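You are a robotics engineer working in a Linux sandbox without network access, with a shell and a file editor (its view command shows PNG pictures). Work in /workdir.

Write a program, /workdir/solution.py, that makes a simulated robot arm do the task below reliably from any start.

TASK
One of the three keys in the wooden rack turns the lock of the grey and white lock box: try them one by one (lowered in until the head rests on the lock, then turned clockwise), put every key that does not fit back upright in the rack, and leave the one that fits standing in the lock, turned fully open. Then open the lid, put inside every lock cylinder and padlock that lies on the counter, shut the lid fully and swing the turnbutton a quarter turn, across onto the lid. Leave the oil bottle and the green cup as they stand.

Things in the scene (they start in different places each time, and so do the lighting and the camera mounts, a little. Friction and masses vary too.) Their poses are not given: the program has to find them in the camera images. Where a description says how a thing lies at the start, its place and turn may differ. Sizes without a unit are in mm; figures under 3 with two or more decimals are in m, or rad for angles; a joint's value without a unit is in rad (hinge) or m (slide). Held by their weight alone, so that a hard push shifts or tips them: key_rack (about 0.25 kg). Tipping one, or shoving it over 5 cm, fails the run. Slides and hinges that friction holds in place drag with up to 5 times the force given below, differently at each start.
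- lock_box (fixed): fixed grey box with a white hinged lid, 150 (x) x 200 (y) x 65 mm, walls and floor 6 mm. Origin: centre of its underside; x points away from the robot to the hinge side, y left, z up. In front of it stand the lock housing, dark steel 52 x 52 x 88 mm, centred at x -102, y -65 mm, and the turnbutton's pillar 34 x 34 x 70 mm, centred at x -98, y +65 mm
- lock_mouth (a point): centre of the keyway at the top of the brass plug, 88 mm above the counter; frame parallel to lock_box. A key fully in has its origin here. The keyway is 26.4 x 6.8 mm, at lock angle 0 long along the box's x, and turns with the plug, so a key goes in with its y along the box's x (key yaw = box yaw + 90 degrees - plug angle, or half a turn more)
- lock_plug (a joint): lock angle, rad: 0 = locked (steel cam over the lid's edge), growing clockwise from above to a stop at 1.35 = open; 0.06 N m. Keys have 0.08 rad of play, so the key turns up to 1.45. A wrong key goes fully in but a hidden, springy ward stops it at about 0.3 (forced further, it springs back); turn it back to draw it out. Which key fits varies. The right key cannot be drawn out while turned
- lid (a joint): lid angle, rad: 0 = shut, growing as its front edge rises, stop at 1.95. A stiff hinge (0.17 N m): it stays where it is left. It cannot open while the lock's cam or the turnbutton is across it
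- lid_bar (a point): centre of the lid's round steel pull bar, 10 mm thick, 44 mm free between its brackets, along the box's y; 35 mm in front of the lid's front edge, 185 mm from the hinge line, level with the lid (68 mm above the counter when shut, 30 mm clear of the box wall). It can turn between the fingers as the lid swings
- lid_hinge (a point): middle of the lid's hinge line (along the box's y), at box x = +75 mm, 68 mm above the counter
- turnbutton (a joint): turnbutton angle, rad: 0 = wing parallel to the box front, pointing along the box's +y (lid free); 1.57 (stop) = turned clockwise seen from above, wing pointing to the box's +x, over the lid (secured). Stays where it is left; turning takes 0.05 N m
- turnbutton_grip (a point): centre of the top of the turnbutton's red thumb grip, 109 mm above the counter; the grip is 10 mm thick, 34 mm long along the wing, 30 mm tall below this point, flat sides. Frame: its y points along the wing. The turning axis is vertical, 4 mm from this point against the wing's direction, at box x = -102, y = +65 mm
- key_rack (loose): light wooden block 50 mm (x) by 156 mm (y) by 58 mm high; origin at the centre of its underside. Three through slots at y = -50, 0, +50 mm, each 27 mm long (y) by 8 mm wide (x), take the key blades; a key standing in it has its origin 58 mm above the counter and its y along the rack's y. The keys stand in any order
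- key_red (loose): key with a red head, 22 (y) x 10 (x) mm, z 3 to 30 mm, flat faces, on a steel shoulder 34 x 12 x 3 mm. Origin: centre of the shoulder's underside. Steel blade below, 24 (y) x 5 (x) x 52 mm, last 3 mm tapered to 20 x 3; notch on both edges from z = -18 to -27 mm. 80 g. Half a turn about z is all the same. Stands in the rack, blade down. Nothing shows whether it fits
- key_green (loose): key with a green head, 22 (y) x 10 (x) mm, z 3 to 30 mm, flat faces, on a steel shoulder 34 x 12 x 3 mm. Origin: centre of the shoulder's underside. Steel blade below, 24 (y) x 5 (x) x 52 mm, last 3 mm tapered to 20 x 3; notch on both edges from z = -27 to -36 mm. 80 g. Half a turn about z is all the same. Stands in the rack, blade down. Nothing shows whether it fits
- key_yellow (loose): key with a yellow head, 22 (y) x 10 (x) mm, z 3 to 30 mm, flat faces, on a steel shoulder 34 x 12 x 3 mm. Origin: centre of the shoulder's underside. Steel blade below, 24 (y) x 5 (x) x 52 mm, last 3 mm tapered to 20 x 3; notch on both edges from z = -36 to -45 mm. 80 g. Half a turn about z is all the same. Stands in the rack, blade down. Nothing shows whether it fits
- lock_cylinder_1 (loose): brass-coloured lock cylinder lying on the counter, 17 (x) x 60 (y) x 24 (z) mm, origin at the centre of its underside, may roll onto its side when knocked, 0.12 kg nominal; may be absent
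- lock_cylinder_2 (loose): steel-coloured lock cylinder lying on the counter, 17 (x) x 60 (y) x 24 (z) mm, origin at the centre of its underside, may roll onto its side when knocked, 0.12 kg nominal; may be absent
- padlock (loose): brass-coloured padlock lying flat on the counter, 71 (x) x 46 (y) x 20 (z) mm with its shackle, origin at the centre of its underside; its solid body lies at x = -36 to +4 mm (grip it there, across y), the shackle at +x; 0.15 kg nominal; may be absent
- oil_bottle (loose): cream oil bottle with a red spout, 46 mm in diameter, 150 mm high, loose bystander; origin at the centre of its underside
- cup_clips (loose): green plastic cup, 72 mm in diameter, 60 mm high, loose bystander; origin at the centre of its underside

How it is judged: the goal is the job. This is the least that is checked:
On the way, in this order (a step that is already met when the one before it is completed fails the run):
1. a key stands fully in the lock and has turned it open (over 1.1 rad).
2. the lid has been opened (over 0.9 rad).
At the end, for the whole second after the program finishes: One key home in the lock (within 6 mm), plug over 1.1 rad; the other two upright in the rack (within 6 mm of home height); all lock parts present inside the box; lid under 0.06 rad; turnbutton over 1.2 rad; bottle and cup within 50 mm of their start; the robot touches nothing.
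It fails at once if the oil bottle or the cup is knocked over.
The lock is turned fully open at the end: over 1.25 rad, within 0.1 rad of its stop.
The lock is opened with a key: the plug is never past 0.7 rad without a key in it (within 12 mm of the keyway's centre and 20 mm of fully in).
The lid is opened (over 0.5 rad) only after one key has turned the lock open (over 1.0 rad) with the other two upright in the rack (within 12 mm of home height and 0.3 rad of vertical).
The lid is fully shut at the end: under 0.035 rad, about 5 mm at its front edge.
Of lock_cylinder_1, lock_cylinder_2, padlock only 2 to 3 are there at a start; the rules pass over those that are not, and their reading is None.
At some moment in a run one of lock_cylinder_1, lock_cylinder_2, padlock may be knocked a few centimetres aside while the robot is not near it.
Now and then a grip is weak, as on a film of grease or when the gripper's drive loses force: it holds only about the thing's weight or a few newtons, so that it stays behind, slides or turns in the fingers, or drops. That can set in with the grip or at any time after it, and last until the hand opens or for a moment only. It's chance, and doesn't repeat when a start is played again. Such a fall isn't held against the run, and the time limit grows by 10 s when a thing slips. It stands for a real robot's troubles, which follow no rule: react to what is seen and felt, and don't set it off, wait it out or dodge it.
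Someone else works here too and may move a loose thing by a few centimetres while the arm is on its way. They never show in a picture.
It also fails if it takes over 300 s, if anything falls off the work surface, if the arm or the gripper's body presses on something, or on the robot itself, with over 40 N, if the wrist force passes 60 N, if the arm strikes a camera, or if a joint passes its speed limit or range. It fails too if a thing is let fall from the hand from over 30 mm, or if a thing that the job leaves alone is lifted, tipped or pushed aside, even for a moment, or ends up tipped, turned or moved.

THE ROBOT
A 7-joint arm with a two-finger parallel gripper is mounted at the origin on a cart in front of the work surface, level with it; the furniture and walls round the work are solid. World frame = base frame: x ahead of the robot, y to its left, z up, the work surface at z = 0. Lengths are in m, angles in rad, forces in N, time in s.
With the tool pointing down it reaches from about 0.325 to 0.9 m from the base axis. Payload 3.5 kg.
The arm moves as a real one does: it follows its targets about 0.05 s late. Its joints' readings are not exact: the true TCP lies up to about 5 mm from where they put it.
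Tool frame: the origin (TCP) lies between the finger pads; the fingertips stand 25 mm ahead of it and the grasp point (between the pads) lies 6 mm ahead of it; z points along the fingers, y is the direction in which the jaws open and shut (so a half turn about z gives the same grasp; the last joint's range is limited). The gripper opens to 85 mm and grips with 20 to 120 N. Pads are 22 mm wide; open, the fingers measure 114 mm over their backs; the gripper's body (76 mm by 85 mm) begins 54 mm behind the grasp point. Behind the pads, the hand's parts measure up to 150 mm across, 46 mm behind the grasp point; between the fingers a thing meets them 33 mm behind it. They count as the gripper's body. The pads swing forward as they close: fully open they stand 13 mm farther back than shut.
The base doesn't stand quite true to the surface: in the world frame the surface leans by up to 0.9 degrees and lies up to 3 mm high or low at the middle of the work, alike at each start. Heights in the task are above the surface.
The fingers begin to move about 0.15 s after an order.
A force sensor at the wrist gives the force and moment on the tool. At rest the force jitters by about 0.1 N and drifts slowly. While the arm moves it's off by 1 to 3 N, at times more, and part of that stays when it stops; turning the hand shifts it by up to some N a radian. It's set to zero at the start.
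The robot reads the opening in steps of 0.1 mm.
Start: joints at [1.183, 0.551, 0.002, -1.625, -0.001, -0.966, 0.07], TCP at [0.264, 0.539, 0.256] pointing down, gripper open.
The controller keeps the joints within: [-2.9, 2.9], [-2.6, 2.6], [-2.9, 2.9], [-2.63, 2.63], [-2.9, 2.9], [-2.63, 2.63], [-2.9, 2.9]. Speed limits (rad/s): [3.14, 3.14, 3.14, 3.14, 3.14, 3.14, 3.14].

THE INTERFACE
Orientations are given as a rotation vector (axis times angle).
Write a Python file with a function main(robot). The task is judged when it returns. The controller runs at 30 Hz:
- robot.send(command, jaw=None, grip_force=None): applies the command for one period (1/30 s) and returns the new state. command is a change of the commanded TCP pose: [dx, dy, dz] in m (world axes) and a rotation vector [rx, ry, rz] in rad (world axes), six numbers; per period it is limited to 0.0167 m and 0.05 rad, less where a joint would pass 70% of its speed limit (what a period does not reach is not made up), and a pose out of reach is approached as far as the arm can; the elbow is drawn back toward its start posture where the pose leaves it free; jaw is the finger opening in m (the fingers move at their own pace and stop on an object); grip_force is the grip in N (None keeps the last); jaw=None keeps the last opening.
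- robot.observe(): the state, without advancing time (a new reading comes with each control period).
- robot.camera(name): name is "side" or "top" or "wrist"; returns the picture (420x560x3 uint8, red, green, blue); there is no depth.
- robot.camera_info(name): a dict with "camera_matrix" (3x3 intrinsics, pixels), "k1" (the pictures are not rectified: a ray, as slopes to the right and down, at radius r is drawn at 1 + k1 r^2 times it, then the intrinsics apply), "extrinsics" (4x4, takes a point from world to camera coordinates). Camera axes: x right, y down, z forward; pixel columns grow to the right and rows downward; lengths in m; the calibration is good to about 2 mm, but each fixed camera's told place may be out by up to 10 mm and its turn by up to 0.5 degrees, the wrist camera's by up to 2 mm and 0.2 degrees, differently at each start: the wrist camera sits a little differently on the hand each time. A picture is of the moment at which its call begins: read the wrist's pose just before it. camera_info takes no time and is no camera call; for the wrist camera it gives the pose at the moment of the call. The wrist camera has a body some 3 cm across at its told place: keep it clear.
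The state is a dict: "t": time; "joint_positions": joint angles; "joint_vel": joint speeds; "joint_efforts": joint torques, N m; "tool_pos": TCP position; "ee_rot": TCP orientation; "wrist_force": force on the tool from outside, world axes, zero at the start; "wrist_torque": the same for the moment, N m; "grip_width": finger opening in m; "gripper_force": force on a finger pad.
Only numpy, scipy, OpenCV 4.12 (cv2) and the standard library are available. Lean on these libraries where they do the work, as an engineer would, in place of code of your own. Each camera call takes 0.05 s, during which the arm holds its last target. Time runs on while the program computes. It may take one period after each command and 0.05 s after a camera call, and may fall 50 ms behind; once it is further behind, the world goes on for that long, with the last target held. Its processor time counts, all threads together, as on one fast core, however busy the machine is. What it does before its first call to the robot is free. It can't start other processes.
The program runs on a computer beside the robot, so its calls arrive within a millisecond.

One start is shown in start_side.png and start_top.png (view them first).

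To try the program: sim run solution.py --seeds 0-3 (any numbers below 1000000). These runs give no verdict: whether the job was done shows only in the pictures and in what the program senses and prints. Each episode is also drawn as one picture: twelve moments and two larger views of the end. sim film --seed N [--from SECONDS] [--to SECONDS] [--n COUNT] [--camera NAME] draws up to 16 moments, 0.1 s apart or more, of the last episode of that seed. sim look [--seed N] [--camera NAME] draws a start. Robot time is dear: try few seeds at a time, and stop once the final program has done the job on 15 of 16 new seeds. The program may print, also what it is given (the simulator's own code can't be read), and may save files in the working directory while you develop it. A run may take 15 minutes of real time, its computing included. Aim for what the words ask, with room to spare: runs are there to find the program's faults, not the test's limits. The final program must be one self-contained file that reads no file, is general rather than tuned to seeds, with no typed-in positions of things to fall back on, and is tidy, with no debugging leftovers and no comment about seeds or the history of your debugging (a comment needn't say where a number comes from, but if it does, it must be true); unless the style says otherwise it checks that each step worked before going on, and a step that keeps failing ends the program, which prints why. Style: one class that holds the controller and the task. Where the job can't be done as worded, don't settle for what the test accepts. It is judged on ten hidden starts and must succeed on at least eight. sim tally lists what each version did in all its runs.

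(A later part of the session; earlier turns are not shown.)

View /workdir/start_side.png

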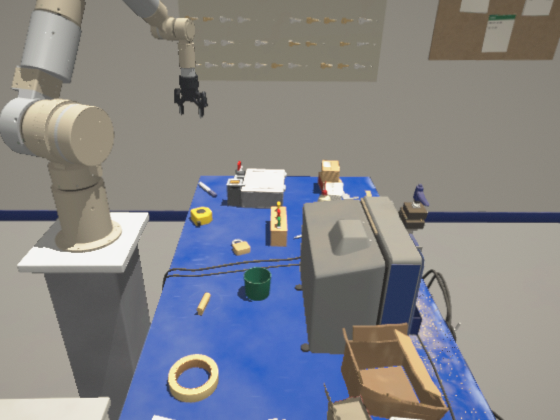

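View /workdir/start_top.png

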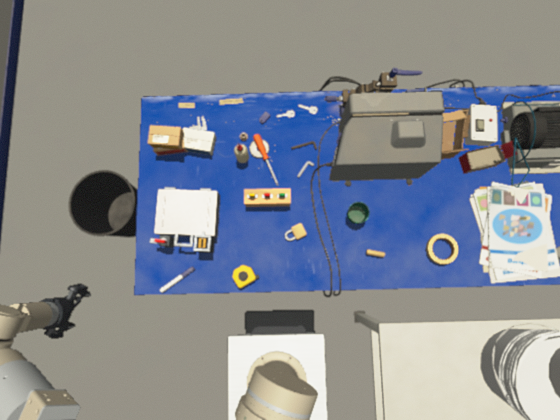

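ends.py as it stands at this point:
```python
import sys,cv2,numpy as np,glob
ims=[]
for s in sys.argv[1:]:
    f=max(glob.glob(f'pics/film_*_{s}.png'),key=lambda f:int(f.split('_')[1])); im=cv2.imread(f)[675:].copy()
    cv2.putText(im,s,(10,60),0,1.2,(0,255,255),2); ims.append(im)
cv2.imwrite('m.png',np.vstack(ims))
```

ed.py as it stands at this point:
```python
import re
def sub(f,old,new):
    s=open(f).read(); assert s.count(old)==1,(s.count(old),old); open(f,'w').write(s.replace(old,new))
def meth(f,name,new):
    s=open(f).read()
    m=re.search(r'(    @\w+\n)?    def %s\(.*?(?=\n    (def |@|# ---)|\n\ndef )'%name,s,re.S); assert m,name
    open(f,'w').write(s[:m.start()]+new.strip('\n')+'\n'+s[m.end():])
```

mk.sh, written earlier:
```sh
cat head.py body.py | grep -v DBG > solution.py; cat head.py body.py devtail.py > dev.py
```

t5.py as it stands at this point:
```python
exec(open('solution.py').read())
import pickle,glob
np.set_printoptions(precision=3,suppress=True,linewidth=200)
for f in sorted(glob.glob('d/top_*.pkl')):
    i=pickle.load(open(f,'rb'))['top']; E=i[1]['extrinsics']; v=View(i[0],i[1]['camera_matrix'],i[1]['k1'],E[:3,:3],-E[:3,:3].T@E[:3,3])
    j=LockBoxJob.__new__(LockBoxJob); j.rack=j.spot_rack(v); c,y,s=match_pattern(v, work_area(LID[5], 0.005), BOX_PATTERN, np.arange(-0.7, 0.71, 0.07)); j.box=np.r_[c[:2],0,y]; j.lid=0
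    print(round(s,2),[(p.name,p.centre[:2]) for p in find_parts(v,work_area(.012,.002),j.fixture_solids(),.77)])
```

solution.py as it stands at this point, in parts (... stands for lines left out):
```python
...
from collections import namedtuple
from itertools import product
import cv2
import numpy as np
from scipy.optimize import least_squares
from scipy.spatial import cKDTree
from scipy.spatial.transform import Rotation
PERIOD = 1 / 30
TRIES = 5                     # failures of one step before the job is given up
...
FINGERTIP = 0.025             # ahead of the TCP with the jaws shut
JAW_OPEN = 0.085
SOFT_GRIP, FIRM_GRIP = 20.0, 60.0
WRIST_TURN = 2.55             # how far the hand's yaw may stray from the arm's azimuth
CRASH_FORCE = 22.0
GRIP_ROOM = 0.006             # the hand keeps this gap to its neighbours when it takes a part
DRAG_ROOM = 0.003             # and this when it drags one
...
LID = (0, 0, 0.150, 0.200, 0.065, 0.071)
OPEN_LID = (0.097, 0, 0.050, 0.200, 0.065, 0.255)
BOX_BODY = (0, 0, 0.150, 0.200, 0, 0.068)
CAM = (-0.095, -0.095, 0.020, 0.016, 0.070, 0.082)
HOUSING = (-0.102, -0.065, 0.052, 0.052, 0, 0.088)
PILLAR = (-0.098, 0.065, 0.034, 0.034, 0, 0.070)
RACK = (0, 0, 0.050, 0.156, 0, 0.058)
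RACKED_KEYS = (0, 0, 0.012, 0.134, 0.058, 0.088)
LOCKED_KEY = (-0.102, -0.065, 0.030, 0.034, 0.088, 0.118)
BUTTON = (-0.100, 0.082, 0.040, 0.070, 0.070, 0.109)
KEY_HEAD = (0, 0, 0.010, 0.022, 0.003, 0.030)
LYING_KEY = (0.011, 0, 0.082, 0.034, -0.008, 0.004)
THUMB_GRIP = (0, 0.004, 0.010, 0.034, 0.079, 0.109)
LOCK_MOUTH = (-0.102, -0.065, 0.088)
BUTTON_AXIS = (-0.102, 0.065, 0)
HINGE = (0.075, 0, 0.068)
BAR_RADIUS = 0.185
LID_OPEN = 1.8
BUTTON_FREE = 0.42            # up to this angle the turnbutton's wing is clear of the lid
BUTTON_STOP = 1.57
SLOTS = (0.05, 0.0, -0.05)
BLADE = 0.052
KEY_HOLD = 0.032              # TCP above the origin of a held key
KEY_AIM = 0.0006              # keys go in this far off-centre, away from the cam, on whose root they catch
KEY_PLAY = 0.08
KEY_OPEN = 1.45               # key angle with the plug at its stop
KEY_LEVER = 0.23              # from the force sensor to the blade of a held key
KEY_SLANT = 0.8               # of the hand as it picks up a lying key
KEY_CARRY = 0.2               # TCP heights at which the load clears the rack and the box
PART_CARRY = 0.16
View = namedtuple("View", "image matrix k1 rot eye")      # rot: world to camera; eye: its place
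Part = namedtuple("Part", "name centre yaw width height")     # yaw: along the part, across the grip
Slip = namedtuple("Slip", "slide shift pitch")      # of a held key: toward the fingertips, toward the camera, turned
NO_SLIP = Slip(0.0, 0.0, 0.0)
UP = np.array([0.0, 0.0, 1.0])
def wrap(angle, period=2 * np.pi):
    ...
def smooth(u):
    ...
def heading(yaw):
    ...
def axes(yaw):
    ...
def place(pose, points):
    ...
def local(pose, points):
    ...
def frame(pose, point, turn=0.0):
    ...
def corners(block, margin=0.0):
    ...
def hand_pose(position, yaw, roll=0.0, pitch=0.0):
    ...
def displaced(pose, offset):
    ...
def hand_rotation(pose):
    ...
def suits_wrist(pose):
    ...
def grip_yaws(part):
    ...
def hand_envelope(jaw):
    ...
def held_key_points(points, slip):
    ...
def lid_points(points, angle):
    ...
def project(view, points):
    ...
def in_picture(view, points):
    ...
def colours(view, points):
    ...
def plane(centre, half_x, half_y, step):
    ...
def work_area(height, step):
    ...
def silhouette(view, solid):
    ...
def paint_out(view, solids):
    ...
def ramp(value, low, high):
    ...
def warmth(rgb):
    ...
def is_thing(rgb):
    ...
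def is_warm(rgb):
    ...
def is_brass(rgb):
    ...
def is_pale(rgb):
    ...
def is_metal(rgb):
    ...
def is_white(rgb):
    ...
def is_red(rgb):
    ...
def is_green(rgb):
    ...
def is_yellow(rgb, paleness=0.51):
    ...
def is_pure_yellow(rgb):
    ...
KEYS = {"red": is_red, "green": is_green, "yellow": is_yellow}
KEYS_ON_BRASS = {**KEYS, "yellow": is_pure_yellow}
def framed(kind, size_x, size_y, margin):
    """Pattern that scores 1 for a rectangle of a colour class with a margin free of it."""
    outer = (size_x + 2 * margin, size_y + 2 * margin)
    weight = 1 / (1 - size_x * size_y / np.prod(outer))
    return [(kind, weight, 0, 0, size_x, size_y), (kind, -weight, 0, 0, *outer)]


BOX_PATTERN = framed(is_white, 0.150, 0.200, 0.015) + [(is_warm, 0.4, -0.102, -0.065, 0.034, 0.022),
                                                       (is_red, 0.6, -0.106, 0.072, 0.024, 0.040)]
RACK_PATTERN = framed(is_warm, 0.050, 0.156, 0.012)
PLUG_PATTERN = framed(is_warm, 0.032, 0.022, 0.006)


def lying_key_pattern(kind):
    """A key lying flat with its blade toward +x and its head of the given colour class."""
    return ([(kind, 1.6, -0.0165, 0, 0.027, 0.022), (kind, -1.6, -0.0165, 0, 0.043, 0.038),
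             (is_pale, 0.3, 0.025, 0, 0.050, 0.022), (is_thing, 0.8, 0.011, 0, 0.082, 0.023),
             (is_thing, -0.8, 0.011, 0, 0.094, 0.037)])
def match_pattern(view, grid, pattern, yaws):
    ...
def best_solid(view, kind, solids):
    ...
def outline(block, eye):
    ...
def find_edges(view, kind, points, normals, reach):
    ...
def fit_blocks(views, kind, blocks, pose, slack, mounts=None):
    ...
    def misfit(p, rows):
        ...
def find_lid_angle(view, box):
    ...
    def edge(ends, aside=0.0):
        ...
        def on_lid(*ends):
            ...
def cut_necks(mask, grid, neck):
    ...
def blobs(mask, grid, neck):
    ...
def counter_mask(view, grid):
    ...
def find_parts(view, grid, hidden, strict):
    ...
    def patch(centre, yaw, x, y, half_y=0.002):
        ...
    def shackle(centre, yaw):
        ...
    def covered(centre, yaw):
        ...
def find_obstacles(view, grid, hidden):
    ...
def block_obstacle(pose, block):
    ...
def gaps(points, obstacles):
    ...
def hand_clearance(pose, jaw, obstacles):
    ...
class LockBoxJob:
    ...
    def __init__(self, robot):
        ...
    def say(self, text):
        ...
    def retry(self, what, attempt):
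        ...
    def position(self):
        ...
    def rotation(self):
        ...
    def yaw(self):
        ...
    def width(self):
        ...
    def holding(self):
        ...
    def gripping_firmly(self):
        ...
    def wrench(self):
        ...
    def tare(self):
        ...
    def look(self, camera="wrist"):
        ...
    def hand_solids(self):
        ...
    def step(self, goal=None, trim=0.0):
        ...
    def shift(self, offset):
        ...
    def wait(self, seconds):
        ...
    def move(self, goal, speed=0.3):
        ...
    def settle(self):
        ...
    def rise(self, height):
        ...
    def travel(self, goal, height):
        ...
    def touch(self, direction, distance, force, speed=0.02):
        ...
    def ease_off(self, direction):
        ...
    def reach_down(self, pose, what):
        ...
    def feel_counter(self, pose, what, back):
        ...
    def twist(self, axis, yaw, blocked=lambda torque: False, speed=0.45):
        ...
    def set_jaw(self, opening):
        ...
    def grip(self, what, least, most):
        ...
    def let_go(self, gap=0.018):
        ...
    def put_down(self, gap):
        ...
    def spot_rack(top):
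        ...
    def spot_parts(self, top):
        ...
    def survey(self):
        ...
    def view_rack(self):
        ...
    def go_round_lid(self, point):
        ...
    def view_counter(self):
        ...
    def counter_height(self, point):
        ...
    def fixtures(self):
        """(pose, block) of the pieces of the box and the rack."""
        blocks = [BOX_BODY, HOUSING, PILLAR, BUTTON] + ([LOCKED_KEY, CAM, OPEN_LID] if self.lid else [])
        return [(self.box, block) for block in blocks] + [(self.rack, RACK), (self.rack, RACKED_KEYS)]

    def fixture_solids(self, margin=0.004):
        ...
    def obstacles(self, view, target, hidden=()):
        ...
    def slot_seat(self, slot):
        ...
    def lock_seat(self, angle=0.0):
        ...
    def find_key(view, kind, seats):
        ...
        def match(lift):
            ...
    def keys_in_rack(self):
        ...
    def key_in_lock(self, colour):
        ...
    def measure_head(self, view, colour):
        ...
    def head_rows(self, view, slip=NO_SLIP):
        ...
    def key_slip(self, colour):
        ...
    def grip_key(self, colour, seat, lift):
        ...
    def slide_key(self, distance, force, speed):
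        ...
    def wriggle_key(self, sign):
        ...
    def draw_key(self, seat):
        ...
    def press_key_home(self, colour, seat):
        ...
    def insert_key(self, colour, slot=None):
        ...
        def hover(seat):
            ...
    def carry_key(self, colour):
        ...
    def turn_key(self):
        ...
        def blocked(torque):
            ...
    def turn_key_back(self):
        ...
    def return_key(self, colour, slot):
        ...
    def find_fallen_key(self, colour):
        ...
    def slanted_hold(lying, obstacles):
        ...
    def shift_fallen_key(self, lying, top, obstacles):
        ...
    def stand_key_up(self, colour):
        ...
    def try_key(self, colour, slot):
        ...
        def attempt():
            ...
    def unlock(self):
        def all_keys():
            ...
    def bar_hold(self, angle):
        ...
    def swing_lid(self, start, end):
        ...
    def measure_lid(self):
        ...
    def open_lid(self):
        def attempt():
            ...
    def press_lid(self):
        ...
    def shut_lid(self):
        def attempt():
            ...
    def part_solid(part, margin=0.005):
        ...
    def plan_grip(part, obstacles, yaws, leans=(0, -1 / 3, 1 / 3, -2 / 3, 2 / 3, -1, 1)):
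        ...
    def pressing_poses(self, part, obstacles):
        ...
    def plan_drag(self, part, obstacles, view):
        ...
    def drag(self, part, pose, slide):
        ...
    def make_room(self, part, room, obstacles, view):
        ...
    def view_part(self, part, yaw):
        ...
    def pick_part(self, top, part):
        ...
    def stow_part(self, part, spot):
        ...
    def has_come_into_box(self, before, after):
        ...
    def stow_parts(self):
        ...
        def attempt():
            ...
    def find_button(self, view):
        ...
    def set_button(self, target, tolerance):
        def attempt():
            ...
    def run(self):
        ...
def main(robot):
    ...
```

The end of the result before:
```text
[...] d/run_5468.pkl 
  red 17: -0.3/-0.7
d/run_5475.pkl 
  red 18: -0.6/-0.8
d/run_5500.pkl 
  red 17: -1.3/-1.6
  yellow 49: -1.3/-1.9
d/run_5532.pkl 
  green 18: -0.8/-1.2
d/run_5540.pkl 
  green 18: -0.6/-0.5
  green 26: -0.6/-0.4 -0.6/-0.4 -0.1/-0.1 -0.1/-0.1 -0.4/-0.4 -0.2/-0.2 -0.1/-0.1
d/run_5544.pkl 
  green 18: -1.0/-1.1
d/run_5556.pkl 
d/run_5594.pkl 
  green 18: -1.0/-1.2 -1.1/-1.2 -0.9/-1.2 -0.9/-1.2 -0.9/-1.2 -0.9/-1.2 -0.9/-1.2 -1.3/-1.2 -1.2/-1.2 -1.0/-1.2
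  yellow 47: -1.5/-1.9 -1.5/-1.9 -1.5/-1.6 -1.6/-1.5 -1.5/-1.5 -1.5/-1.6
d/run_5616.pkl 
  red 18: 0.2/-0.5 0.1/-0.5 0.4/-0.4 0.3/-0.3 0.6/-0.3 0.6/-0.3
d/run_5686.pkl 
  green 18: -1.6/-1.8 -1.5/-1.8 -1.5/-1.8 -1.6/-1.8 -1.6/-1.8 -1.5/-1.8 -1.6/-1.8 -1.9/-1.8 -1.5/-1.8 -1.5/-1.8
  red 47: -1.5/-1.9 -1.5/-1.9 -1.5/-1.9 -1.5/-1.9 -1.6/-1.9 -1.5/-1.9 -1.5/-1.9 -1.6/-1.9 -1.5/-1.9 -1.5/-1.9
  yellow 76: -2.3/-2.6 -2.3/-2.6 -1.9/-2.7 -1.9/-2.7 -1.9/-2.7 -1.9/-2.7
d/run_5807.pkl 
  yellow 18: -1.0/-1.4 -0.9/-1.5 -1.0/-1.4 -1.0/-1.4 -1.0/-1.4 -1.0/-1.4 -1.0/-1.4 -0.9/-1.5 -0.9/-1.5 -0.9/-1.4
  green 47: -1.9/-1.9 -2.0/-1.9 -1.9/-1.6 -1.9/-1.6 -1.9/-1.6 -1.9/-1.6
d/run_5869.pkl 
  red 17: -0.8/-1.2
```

```bash
cd /workdir && sim run solution.py --seeds 106,108,109,110; python3 ends.py 106 108 109 110
```

View /workdir/m.png

```text
seed 106: ran (165.07 s, 1.01 s of it while the program computed)
  peaks (forces smoothed over 0.04 s; joint_speed as a share of its limit): {'wrist_N': 22.42, 'joint_speed': 0.5}; upsets: ['lock_cylinder_1 knocked at 48.1 s']
  printed:
    [  8.1 s] the box stands at x 0.536, y 0.332, turned -0.02 rad; on the counter: brass cylinder, steel cylinder, padlock
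    [ 27.4 s] the green key does not fit
    [ 58.4 s] the yellow key fits
    [ 75.4 s] the lid is open
    [ 96.4 s] the padlock is in the box
    [116.9 s] the brass cylinder is in the box
    [135.9 s] the steel cylinder is in the box
    [152.5 s] the lid is shut
    [163.7 s] the turnbutton is across the lid: the job is done
seed 108: ran (217.97 s, 1.32 s of it while the program computed)
  peaks (forces smoothed over 0.04 s; joint_speed as a share of its limit): {'wrist_N': 15.04, 'joint_speed': 0.48}; upsets: ['lock_cylinder_1 was moved 27 mm at 52.4 s', 'lock_cylinder_2 knocked at 57.6 s']
  printed:
    [  8.1 s] the box stands at x 0.562, y 0.320, turned -0.06 rad; on the counter: brass cylinder, steel cylinder, padlock
    [ 31.5 s] the red key fits
    [ 48.3 s] the lid is open
    [ 80.0 s] stow the lock parts: the padlock does not come within the hand's grasp
    [113.5 s] stow the lock parts: the padlock does not come within the hand's grasp
    [147.8 s] stow the lock parts: the padlock does not come within the hand's grasp
    [182.2 s] stow the lock parts: the padlock does not come within the hand's grasp
    [216.6 s] stow the lock parts: the padlock does not come within the hand's grasp
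    [216.6 s] stopped: could not stow the lock parts: the padlock does not come within the hand's grasp
seed 109: stopped at 11.42 s: the force at the wrist passed 60 N (11.42 s, 0.27 s of it while the program computed)
  peaks (forces smoothed over 0.04 s; joint_speed as a share of its limit): {'wrist_N': 60.43, 'joint_speed': 0.56}
  printed:
    [  8.2 s] the box stands at x 0.575, y 0.296, turned -0.07 rad; on the counter: brass cylinder, padlock
seed 110: ran (170.52 s, 0.98 s of it while the program computed)
  peaks (forces smoothed over 0.04 s; joint_speed as a share of its limit): {'wrist_N': 23.56, 'joint_speed': 0.5}; upsets: ['lock_cylinder_2 knocked at 52.1 s']
  printed:
    [  8.1 s] the box stands at x 0.544, y 0.339, turned 0.00 rad; on the counter: brass cylinder, steel cylinder, padlock
    [ 17.9 s] the pads press the key's head with only 3 N
    [ 28.9 s] the red key does not fit
    [ 67.4 s] the yellow key fits
    [ 84.2 s] the lid is open
    [104.5 s] the padlock is in the box
    [124.1 s] the brass cylinder is in the box
    [142.3 s] the steel cylinder is in the box
    [158.4 s] the lid is shut
    [169.2 s] the turnbutton is across the lid: the job is done
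seed 106 drawn, picture: /workdir/pics/film_67_106.png
seed 108 drawn, picture: /workdir/pics/film_67_108.png
seed 109 drawn, picture: /workdir/pics/film_67_109.png
seed 110 drawn, picture: /workdir/pics/film_67_110.png
4 run
```

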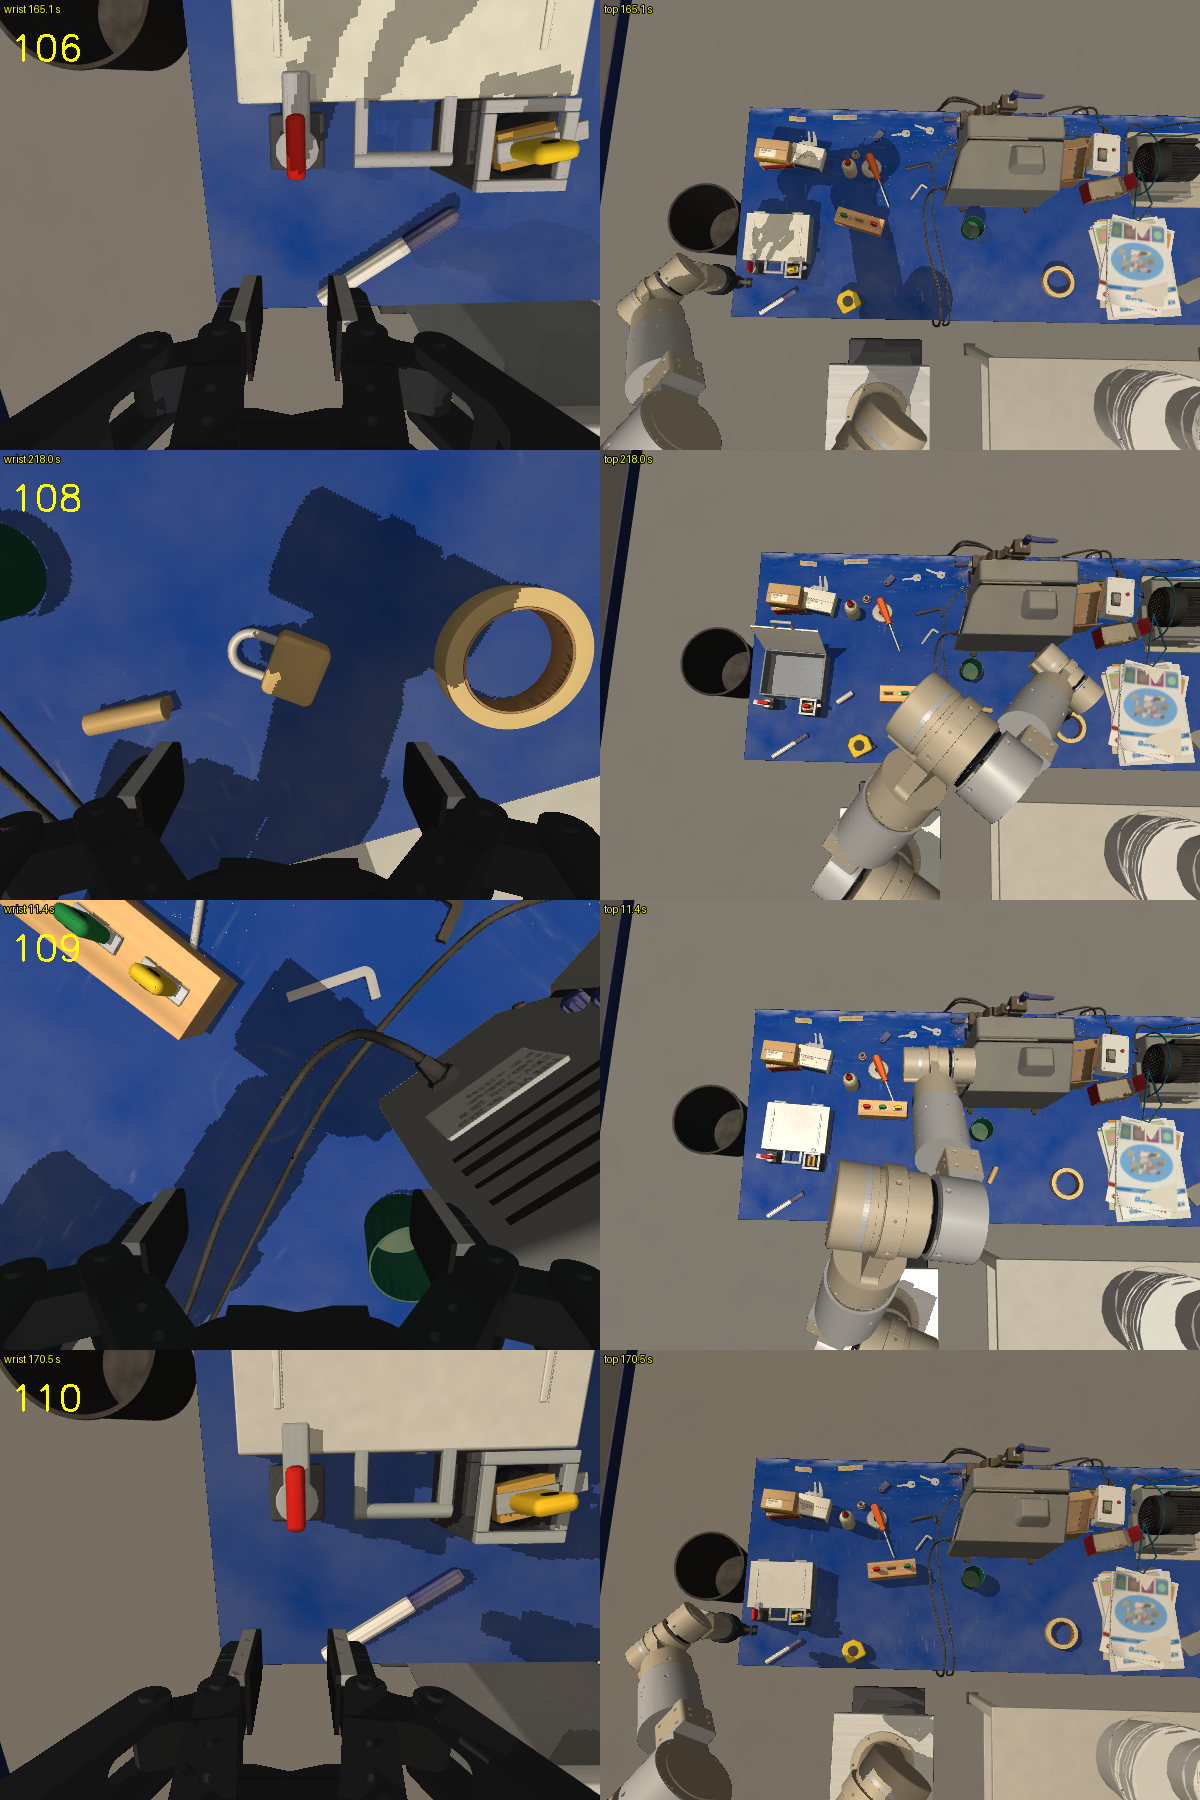

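```bash
cd /workdir && ls d | head -50; cat > grab.py <<'EOF'
import pickle,numpy as np,time
def main(robot):
    d={c:(np.array(robot.camera(c)),robot.camera_info(c)) for c in ('top','side')}
    pickle.dump(d,open('d/top_b%d.pkl'%int(abs(d['top'][1]['extrinsics'][0][3])*1e7),'wb'))
EOF
time sim run grab.py --seeds 102,108,109,200-239 | tail -3; ls d/top_* | wc -l
```

```text
b1.png
b2.png
b3.png
b4.png
c1.png
c2.png
c3.png
e2.pkl
e4.pkl
k0.png
k1.png
k2.png
k3.png
k4.png
k5.png
p1.png
r1.png
r2.png
run_5306.pkl
run_5362.pkl
run_5404.pkl
run_5460.pkl
run_5468.pkl
run_5475.pkl
run_5500.pkl
run_5532.pkl
run_5540.pkl
run_5544.pkl
run_5556.pkl
run_5594.pkl
run_5616.pkl
run_5686.pkl
run_5807.pkl
run_5869.pkl
top0.pkl
top_21574032.pkl
top_34301455.pkl
top_36401722.pkl
top_37560203.pkl
top_40403503.pkl
top_4170819.pkl
top_42820065.pkl
top_43838169.pkl
top_4910520.pkl
top_49999254.pkl
top_52662449.pkl
top_53469136.pkl
top_64849026.pkl
top_6540191.pkl
top_69123978.pkl
seed 239: ran (1.4 s)
  peaks (forces smoothed over 0.04 s; joint_speed as a share of its limit): {'wrist_N': 0.18, 'joint_speed': 0.0}
43 run
63

real	0m52.405s
user	0m0.032s
sys	0m0.004s
```

```bash
cd /workdir && cat > t5.py <<'EOF'
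exec(open('solution.py').read())
import pickle,glob
np.set_printoptions(precision=3,suppress=True,linewidth=200)
ims=[]
for n,f in enumerate(sorted(glob.glob('d/top_*.pkl'))):
    i=pickle.load(open(f,'rb'))['top']; E=i[1]['extrinsics']; v=View(i[0],i[1]['camera_matrix'],i[1]['k1'],E[:3,:3],-E[:3,:3].T@E[:3,3])
    j=LockBoxJob.__new__(LockBoxJob); j.rack=j.spot_rack(v); c,y,s=match_pattern(v, work_area(LID[5], 0.005), BOX_PATTERN, np.arange(-0.7, 0.71, 0.07)); j.box=np.r_[c[:2],0,y]; j.lid=0
    rs=match_pattern(v, work_area(RACK[5], 0.004), RACK_PATTERN, np.arange(-1.57, 1.57, 0.08))[2]
    P=j.spot_parts(v)
    print(n,'box',round(s,2),j.box[[0,1,3]],'rack',round(rs,2),j.rack[[0,1,3]],[(p.name[:5],p.centre[:2]) for p in P])
    im=v.image[...,::-1].copy()
    for so in [place(j.rack,corners(RACK,.005))]+[j.part_solid(p,.01) for p in P]: cv2.polylines(im,[silhouette(v,so)],True,(0,0,255))
    im=im[130:320,170:490].copy(); cv2.putText(im,str(n),(3,15),0,.5,(0,255,255),2); ims.append(im)
while len(ims)%5: ims.append(ims[0]*0)
rows=[np.hstack(ims[i:i+5]) for i in range(0,len(ims),5)]
cv2.imwrite('m.png',np.vstack(rows[:7]));cv2.imwrite('m2.png',np.vstack(rows[7:]))
EOF
python3 t5.py
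```

View /workdir/m.png

View /workdir/m2.png

```text
0 box 1.36 [ 0.525  0.27  -0.21 ] rack 0.71 [ 0.636  0.06  -0.29 ] [('brass', array([ 0.414, -0.08 ])), ('steel', array([ 0.336, -0.319]))]
1 box 1.37 [ 0.565  0.31  -0.21 ] rack 0.74 [ 0.612  0.036 -0.21 ] [('brass', array([ 0.389, -0.317])), ('padlo', array([ 0.484, -0.412]))]
2 box 1.41 [0.585 0.21  0.14 ] rack 0.72 [ 0.572 -0.04  -0.13 ] [('steel', array([ 0.509, -0.007])), ('brass', array([ 0.487, -0.361]))]
3 box 1.38 [ 0.575  0.26  -0.07 ] rack 0.74 [0.572 0.012 0.19 ] [('brass', array([ 0.485, -0.036])), ('padlo', array([ 0.476, -0.327]))]
4 box 1.35 [ 0.575  0.265 -0.21 ] rack 0.77 [ 0.512  0.02  -0.21 ] [('brass', array([ 0.361, -0.304])), ('padlo', array([0.416, 0.04 ]))]
5 box 1.3 [ 0.545  0.23  -0.07 ] rack 0.73 [0.608 0.016 0.03 ] [('steel', array([0.497, 0.002])), ('brass', array([ 0.506, -0.387])), ('padlo', array([ 0.414, -0.392]))]
6 box 1.34 [ 0.565  0.305 -0.21 ] rack 0.72 [ 0.604 -0.052 -0.29 ] [('steel', array([ 0.522, -0.304])), ('brass', array([ 0.388, -0.36 ])), ('padlo', array([0.477, 0.054]))]
7 box 1.33 [ 0.55  0.28 -0.07] rack 0.81 [0.472 0.052 0.11 ] [('brass', array([0.548, 0.084])), ('steel', array([ 0.404, -0.345]))]
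8 box 1.34 [ 0.56  0.28 -0.14] rack 0.76 [ 0.564  0.02  -0.05 ] [('steel', array([ 0.555, -0.444])), ('brass', array([ 0.473, -0.383]))]
9 box 1.37 [ 0.575  0.32  -0.14 ] rack 0.84 [ 0.508  0.1   -0.21 ] [('brass', array([ 0.525, -0.385])), ('steel', array([ 0.43 , -0.357])), ('padlo', array([ 0.443, -0.092]))]
10 box 1.32 [ 0.6    0.235 -0.14 ] rack 0.73 [ 0.62  -0.048  0.03 ] [('steel', array([ 0.414, -0.283])), ('brass', array([ 0.388, -0.374])), ('padlo', array([0.464, 0.027]))]
11 box 1.34 [0.535 0.275 0.   ] rack 0.75 [ 0.62   0.064 -0.29 ] [('steel', array([ 0.523, -0.361])), ('brass', array([ 0.447, -0.09 ])), ('padlo', array([ 0.434, -0.362]))]
12 box 1.32 [0.565 0.215 0.07 ] rack 0.69 [0.624 0.    0.11 ] [('brass', array([ 0.336, -0.408])), ('padlo', array([ 0.521, -0.004]))]
13 box 1.36 [0.58  0.255 0.07 ] rack 0.67 [ 0.616 -0.048 -0.13 ] [('steel', array([ 0.519, -0.355])), ('padlo', array([ 0.455, -0.029]))]
14 box 1.3 [ 0.55  0.31 -0.14] rack 0.76 [0.556 0.068 0.11 ] [('steel', array([0.441, 0.067])), ('padlo', array([ 0.344, -0.33 ])), ('steel', array([0.446, 0.336]))]
15 box 1.3 [ 0.585  0.305 -0.21 ] rack 0.77 [0.508 0.04  0.19 ] [('brass', array([ 0.446, -0.338])), ('steel', array([ 0.404, -0.438])), ('padlo', array([ 0.445, -0.037]))]
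16 box 1.31 [ 0.57   0.345 -0.21 ] rack 0.84 [ 0.484  0.    -0.29 ] [('brass', array([ 0.557, -0.062])), ('padlo', array([ 0.505, -0.292]))]
17 box 1.34 [0.58  0.245 0.14 ] rack 0.7 [0.548 0.032 0.19 ] [('brass', array([0.469, 0.01 ])), ('steel', array([ 0.339, -0.407])), ('padlo', array([ 0.504, -0.488]))]
18 box 1.34 [ 0.55   0.295 -0.14 ] rack 0.64 [0.664 0.048 0.11 ] [('brass', array([ 0.523, -0.286])), ('steel', array([ 0.499, -0.023])), ('padlo', array([ 0.462, -0.348]))]
19 box 1.31 [ 0.565  0.27  -0.21 ] rack 0.82 [ 0.5    0.036 -0.13 ] [('brass', array([ 0.573, -0.09 ])), ('padlo', array([ 0.412, -0.401]))]
20 box 1.33 [0.525 0.31  0.14 ] rack 0.8 [ 0.556 -0.02   0.03 ] [('steel', array([ 0.473, -0.386])), ('brass', array([ 0.457, -0.053])), ('padlo', array([ 0.373, -0.336]))]
21 box 1.36 [ 0.53  0.24 -0.14] rack 0.62 [0.684 0.028 0.03 ] [('steel', array([ 0.461, -0.044])), ('brass', array([ 0.382, -0.262])), ('padlo', array([ 0.503, -0.362]))]
22 box 1.33 [ 0.555  0.345 -0.14 ] rack 0.8 [ 0.512  0.064 -0.21 ] [('brass', array([ 0.439, -0.371])), ('steel', array([ 0.405, -0.287]))]
23 box 1.33 [ 0.56   0.325 -0.07 ] rack 0.69 [ 0.648  0.064 -0.05 ] [('steel', array([ 0.475, -0.457])), ('brass', array([ 0.334, -0.416])), ('padlo', array([ 0.527, -0.025]))]
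24 box 1.34 [0.585 0.24  0.14 ] rack 0.76 [ 0.512  0.004 -0.05 ] [('steel', array([ 0.514, -0.503])), ('brass', array([ 0.439, -0.055])), ('padlo', array([ 0.48 , -0.386]))]
25 box 1.3 [0.54  0.325 0.07 ] rack 0.72 [ 0.632  0.02  -0.13 ] [('brass', array([ 0.51 , -0.379])), ('padlo', array([ 0.384, -0.375]))]
26 box 1.37 [0.57 0.26 0.07] rack 0.76 [ 0.576  0.028 -0.13 ] [('brass', array([ 0.507, -0.368])), ('steel', array([ 0.376, -0.349])), ('padlo', array([ 0.493, -0.098]))]
27 box 1.39 [ 0.56   0.345 -0.14 ] rack 0.76 [0.536 0.064 0.11 ] [('brass', array([ 0.517, -0.083])), ('padlo', array([ 0.473, -0.292]))]
28 box 1.38 [0.565 0.205 0.   ] rack 0.64 [ 0.632 -0.024 -0.29 ] [('brass', array([ 0.509, -0.332])), ('steel', array([ 0.423, -0.418])), ('padlo', array([ 0.517, -0.045]))]
29 box 1.42 [0.535 0.23  0.   ] rack 0.7 [ 0.616 -0.024 -0.13 ] [('brass', array([ 0.439, -0.323])), ('steel', array([ 0.366, -0.273])), ('padlo', array([0.506, 0.022]))]
30 box 1.34 [ 0.56   0.265 -0.07 ] rack 0.79 [ 0.556  0.036 -0.29 ] [('steel', array([ 0.503, -0.349])), ('brass', array([0.458, 0.02 ])), ('padlo', array([ 0.402, -0.352]))]
31 box 1.36 [0.56  0.305 0.   ] rack 0.79 [ 0.48   0.048 -0.21 ] [('brass', array([ 0.508, -0.099])), ('steel', array([ 0.447, -0.384])), ('padlo', array([ 0.344, -0.327]))]
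32 box 1.36 [ 0.525  0.27  -0.14 ] rack 0.78 [0.492 0.036 0.19 ] [('steel', array([ 0.462, -0.377])), ('brass', array([ 0.429, -0.02 ])), ('padlo', array([ 0.537, -0.361]))]
33 box 1.3 [0.575 0.255 0.07 ] rack 0.82 [ 0.508 -0.008  0.11 ] [('brass', array([ 0.474, -0.281])), ('steel', array([ 0.395, -0.312]))]
34 box 1.33 [0.505 0.285 0.   ] rack 0.67 [ 0.62   0.052 -0.21 ] [('brass', array([ 0.523, -0.43 ])), ('steel', array([0.515, 0.106])), ('padlo', array([ 0.428, -0.312]))]
35 box 1.32 [ 0.53  0.26 -0.14] rack 0.69 [0.552 0.04  0.19 ] [('brass', array([ 0.408, -0.382])), ('padlo', array([ 0.437, -0.102]))]
36 box 1.38 [0.52 0.36 0.21] rack 0.79 [ 0.476  0.036 -0.05 ] [('brass', array([ 0.408, -0.117])), ('steel', array([ 0.384, -0.335]))]
37 box 1.34 [ 0.59   0.265 -0.14 ] rack 0.77 [ 0.452 -0.004  0.11 ] [('steel', array([0.529, 0.053])), ('brass', array([ 0.422, -0.31 ])), ('padlo', array([ 0.477, -0.391]))]
38 box 1.37 [ 0.555  0.295 -0.14 ] rack 0.83 [ 0.528  0.024 -0.21 ] [('brass', array([ 0.535, -0.369])), ('steel', array([ 0.448, -0.283])), ('padlo', array([0.442, 0.142]))]
39 box 1.28 [ 0.55   0.315 -0.14 ] rack 0.79 [ 0.532  0.08  -0.05 ] [('brass', array([ 0.46, -0.05])), ('steel', array([ 0.366, -0.385])), ('padlo', array([ 0.519, -0.32 ]))]
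40 box 1.39 [ 0.565  0.255 -0.07 ] rack 0.77 [0.58 0.04 0.11] [('brass', array([ 0.439, -0.095])), ('steel', array([ 0.365, -0.316]))]
41 box 1.35 [0.52  0.295 0.07 ] rack 0.77 [0.548 0.048 0.03 ] [('steel', array([ 0.5 , -0.26])), ('brass', array([ 0.359, -0.379])), ('padlo', array([ 0.439, -0.061]))]
42 box 1.32 [ 0.565  0.315 -0.07 ] rack 0.76 [ 0.512 -0.044  0.03 ] [('brass', array([ 0.488, -0.281])), ('steel', array([0.492, 0.119])), ('steel', array([0.462, 0.334])), ('padlo', array([ 0.464, -0.432]))]
43 box 1.34 [ 0.565  0.28  -0.14 ] rack 0.77 [ 0.516 -0.012 -0.05 ] [('brass', array([ 0.603, -0.324])), ('steel', array([ 0.368, -0.412]))]
44 box 1.32 [ 0.55  0.33 -0.07] rack 0.79 [0.444 0.064 0.19 ] [('brass', array([ 0.483, -0.338])), ('steel', array([ 0.461, -0.457])), ('padlo', array([ 0.503, -0.061]))]
45 box 1.34 [ 0.54   0.285 -0.07 ] rack 0.72 [0.532 0.064 0.03 ] [('brass', array([ 0.503, -0.261])), ('steel', array([ 0.455, -0.434]))]
46 box 1.36 [0.555 0.275 0.   ] rack 0.72 [ 0.616  0.04  -0.21 ] [('steel', array([ 0.504, -0.466])), ('padlo', array([ 0.409, -0.322]))]
47 box 1.29 [0.565 0.285 0.14 ] rack 0.82 [ 0.496  0.044 -0.05 ] [('steel', array([ 0.479, -0.087])), ('brass', array([ 0.445, -0.429])), ('padlo', array([ 0.35 , -0.382]))]
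48 box 1.35 [0.585 0.19  0.07 ] rack 0.73 [ 0.56  -0.028 -0.21 ] [('steel', array([ 0.48 , -0.264])), ('brass', array([0.442, 0.014]))]
49 box 1.28 [0.535 0.29  0.   ] rack 0.76 [ 0.54  -0.008 -0.29 ] [('brass', array([0.428, 0.073])), ('steel', array([ 0.351, -0.41 ])), ('padlo', array([ 0.349, -0.307]))]
50 box 1.42 [0.53  0.315 0.14 ] rack 0.68 [0.588 0.028 0.11 ] [('brass', array([ 0.451, -0.358])), ('padlo', array([ 0.515, -0.066]))]
51 box 1.32 [ 0.57  0.28 -0.07] rack 0.8 [ 0.568  0.032 -0.29 ] [('brass', array([ 0.476, -0.271])), ('padlo', array([ 0.46 , -0.079]))]
52 box 1.35 [ 0.575  0.285 -0.07 ] rack 0.68 [ 0.8   -0.636  1.47 ] [('brass', array([ 0.44, -0.35])), ('padlo', array([ 0.345, -0.301]))]
53 box 1.34 [0.535 0.27  0.   ] rack 0.75 [0.568 0.012 0.11 ] [('steel', array([ 0.431, -0.085])), ('brass', array([ 0.332, -0.356]))]
54 box 1.43 [0.605 0.24  0.07 ] rack 0.68 [ 0.64  -0.008 -0.21 ] [('brass', array([ 0.474, -0.35 ])), ('padlo', array([0.499, 0.038]))]
55 box 1.39 [0.585 0.215 0.   ] rack 0.7 [0.552 0.    0.11 ] [('brass', array([ 0.465, -0.028])), ('steel', array([ 0.392, -0.267])), ('padlo', array([ 0.399, -0.439]))]
56 box 1.31 [0.545 0.29  0.   ] rack 0.68 [ 0.804 -0.636  1.47 ] [('brass', array([ 0.519, -0.334])), ('padlo', array([ 0.381, -0.29 ]))]
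57 box 1.31 [ 0.57  0.3  -0.07] rack 0.79 [ 0.504  0.024 -0.21 ] [('steel', array([ 0.41, -0.36])), ('padlo', array([0.432, 0.044]))]
58 box 1.35 [ 0.57  0.34 -0.21] rack 0.79 [0.516 0.06  0.19 ] [('steel', array([ 0.532, -0.309])), ('brass', array([ 0.463, -0.383]))]
59 box 1.37 [ 0.565  0.22  -0.07 ] rack 0.79 [ 0.544 -0.016 -0.21 ] [('brass', array([ 0.37 , -0.434])), ('padlo', array([ 0.553, -0.357]))]
60 box 1.4 [ 0.535  0.24  -0.14 ] rack 0.85 [ 0.512 -0.032 -0.29 ] [('steel', array([ 0.379, -0.303])), ('padlo', array([0.464, 0.097]))]
61 box 1.39 [ 0.56   0.305 -0.07 ] rack 0.72 [0.588 0.    0.03 ] [('brass', array([ 0.561, -0.33 ])), ('steel', array([ 0.416, -0.397])), ('padlo', array([ 0.483, -0.025]))]
62 box 1.25 [ 0.55  0.27 -0.07] rack 0.76 [ 0.56   0.036 -0.05 ] [('steel', array([0.478, 0.037])), ('padlo', array([ 0.342, -0.327]))]
```

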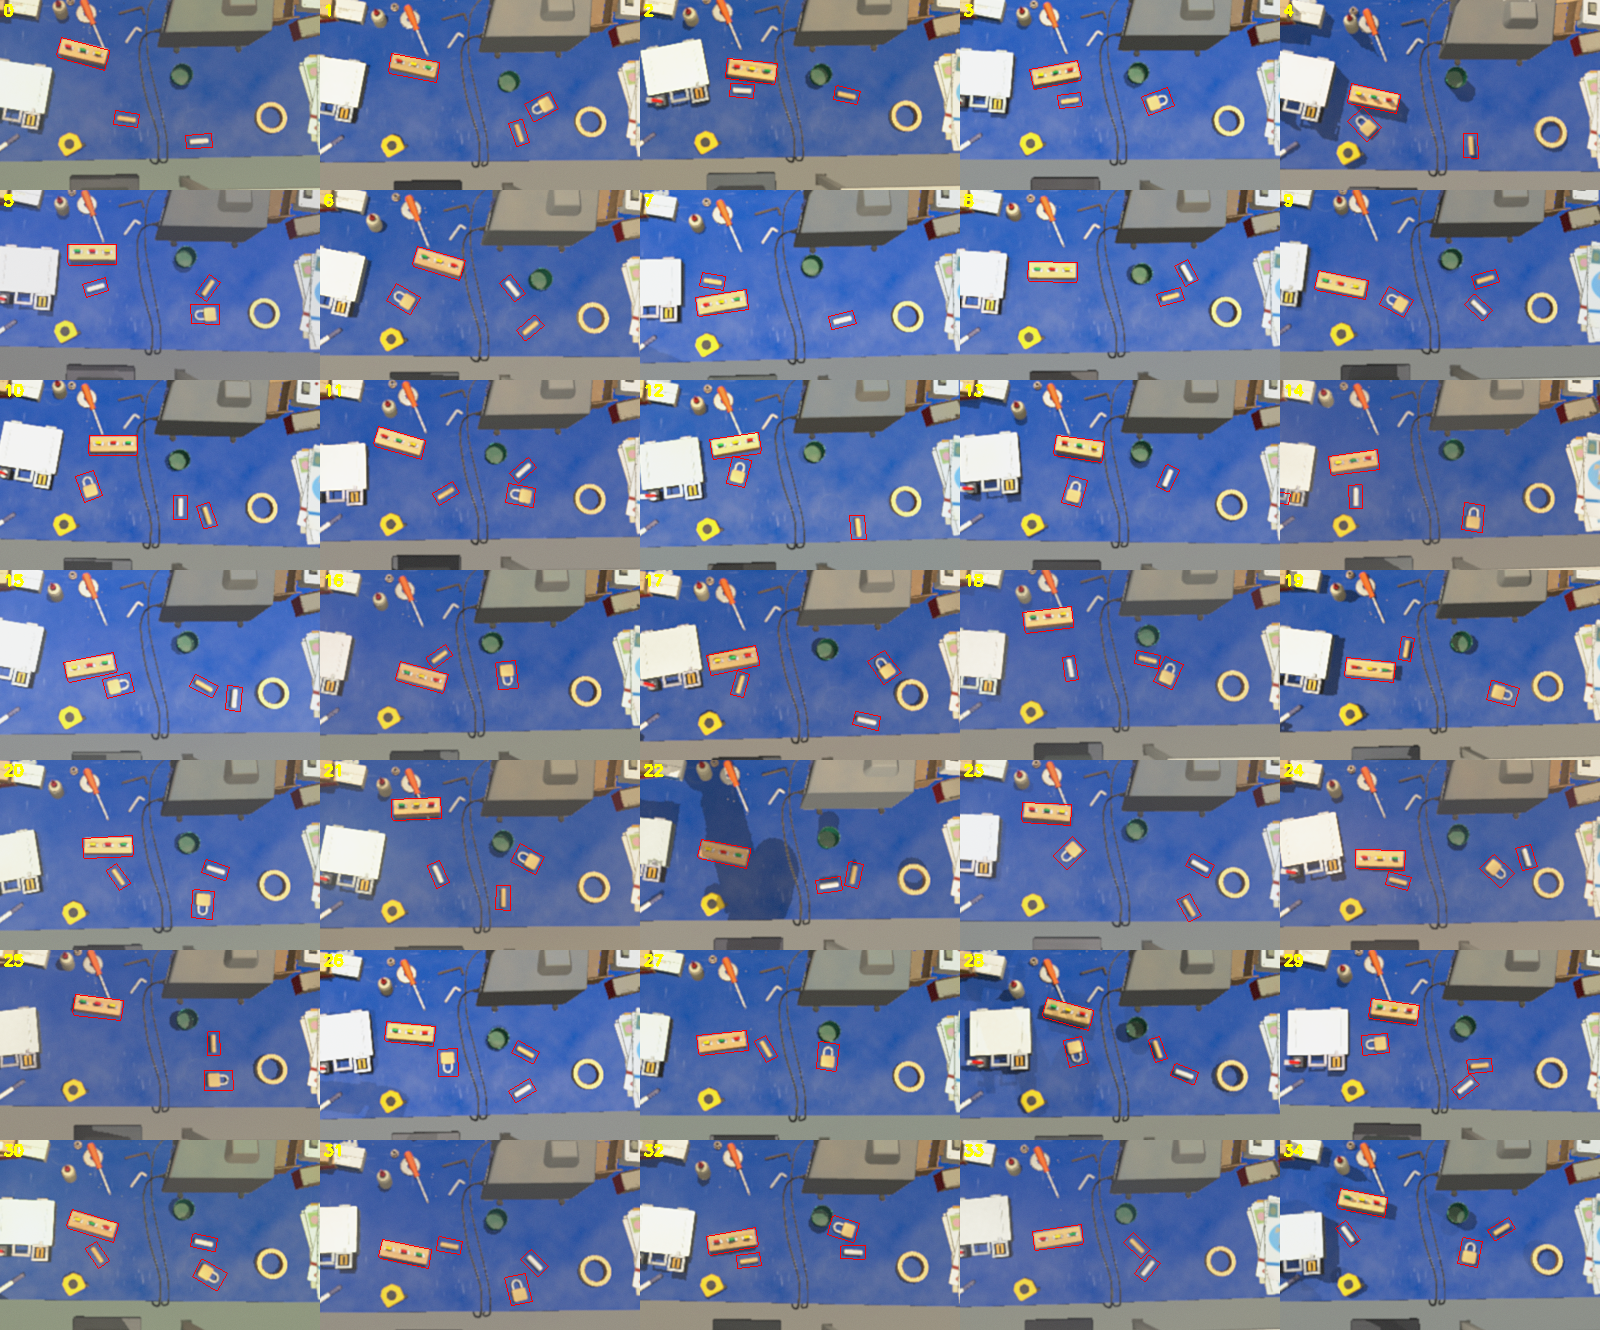

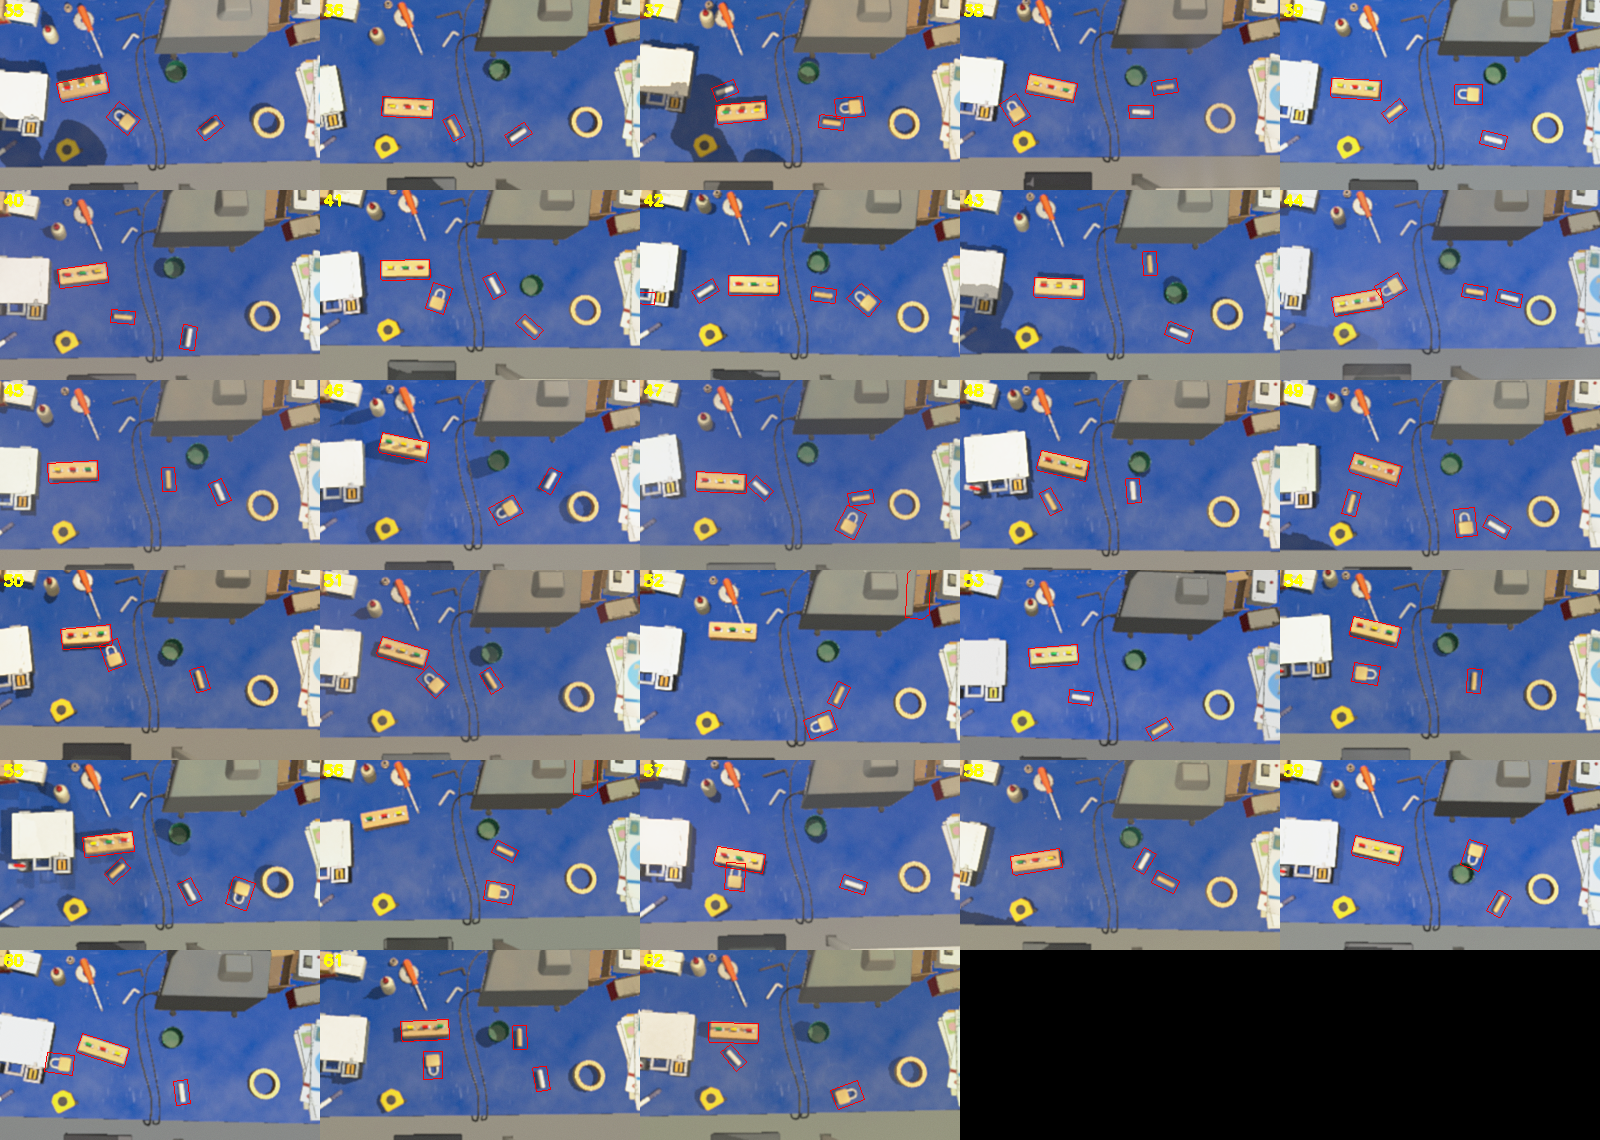

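```bash
cd /workdir && python3 - <<'EOF'
import glob,os
fs=sorted(glob.glob('d/top_*.pkl')); b=sorted([f for f in fs if '_b' in f],key=os.path.getmtime)
seeds=[102,108,109]+list(range(200,240))
print({fs.index(f):s for f,s in zip(b,seeds)})
EOF
cat > p.py <<'EOF'
from ed import *
sub('head.py','''RACK_PATTERN = framed(is_warm, 0.050, 0.156, 0.012)
''','''RACK_PATTERN = framed(is_warm, 0.050, 0.156, 0.012)
FULL_RACK_PATTERN = RACK_PATTERN + [(is_green, 3.0, 0, 0, 0.050, 0.140), (is_red, 3.0, 0, 0, 0.050, 0.140)]
''')
sub('head.py','''CAM = (''','''PULL_BAR = (-0.095, 0, 0.040, 0.060, 0.062, 0.074)
CAM = (''')
sub('body.py','''[LOCKED_KEY, CAM, OPEN_LID] if self.lid else [])''','''[LOCKED_KEY, CAM, OPEN_LID] if self.lid else [PULL_BAR])''')
EOF
python3 p.py; sh mk.sh; cat > t11.py <<'EOF'
exec(open('solution.py').read())
import pickle,glob
np.set_printoptions(precision=3,suppress=True,linewidth=200)
R=[]
for n,f in enumerate(sorted(glob.glob('d/top_*.pkl'))):
    i=pickle.load(open(f,'rb'))['top']; E=i[1]['extrinsics']; v=View(i[0],i[1]['camera_matrix'],i[1]['k1'],E[:3,:3],-E[:3,:3].T@E[:3,3])
    g=work_area(RACK[5], 0.004); Y=np.arange(-1.57, 1.57, 0.08)
    c,y,s=match_pattern(v,g,FULL_RACK_PATTERN,Y); c0,y0,s0=match_pattern(v,plane(c,.15,.15,.004),RACK_PATTERN,Y)
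    c2,y2,s2=match_pattern(paint_out(v,[place(np.r_[c[:2],0,y],corners(RACK,.02))]),g,FULL_RACK_PATTERN,Y)
    R.append((n,s,s2,*c2[:2],*(c0-c)[:2],y-y0))
R=np.array(R); print(R[np.argsort(R[:,1]-R[:,2])][:8]); print(abs(R).max(0),R.min(0))
EOF
python3 t11.py
```

```text
{52: 102, 57: 108, 42: 109, 60: 200, 54: 201, 53: 202, 37: 203, 43: 204, 22: 205, 51: 206, 28: 207, 41: 208, 31: 209, 56: 210, 46: 211, 25: 212, 23: 213, 20: 214, 50: 215, 29: 216, 38: 217, 34: 218, 44: 219, 24: 220, 33: 221, 47: 222, 61: 223, 21: 224, 27: 225, 30: 226, 45: 227, 32: 228, 62: 229, 36: 230, 40: 231, 39: 232, 55: 233, 35: 234, 58: 235, 26: 236, 48: 237, 49: 238, 59: 239}
[[18.     0.82   0.821  0.664  0.048 -0.132 -0.008 -0.88 ]
 [ 9.     1.009  1.009  0.508  0.1   -0.076 -0.056  1.6  ]
 [36.     0.931  0.928  0.596 -0.264  0.     0.     0.   ]
 [22.     0.959  0.955  0.8    0.052  0.     0.     0.   ]
 [46.     0.892  0.887  0.772  0.036  0.     0.     0.   ]
 [55.     0.875  0.869  0.792  0.064  0.     0.     0.   ]
 [29.     0.884  0.875  0.8    0.06   0.     0.     0.   ]
 [28.     0.863  0.844  0.792  0.048  0.     0.     0.   ]]
[62.     1.265  1.014  0.808  0.392  0.152  0.128  2.08 ] [ 0.     0.82   0.634  0.472 -0.392 -0.152 -0.128 -1.44 ]
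```

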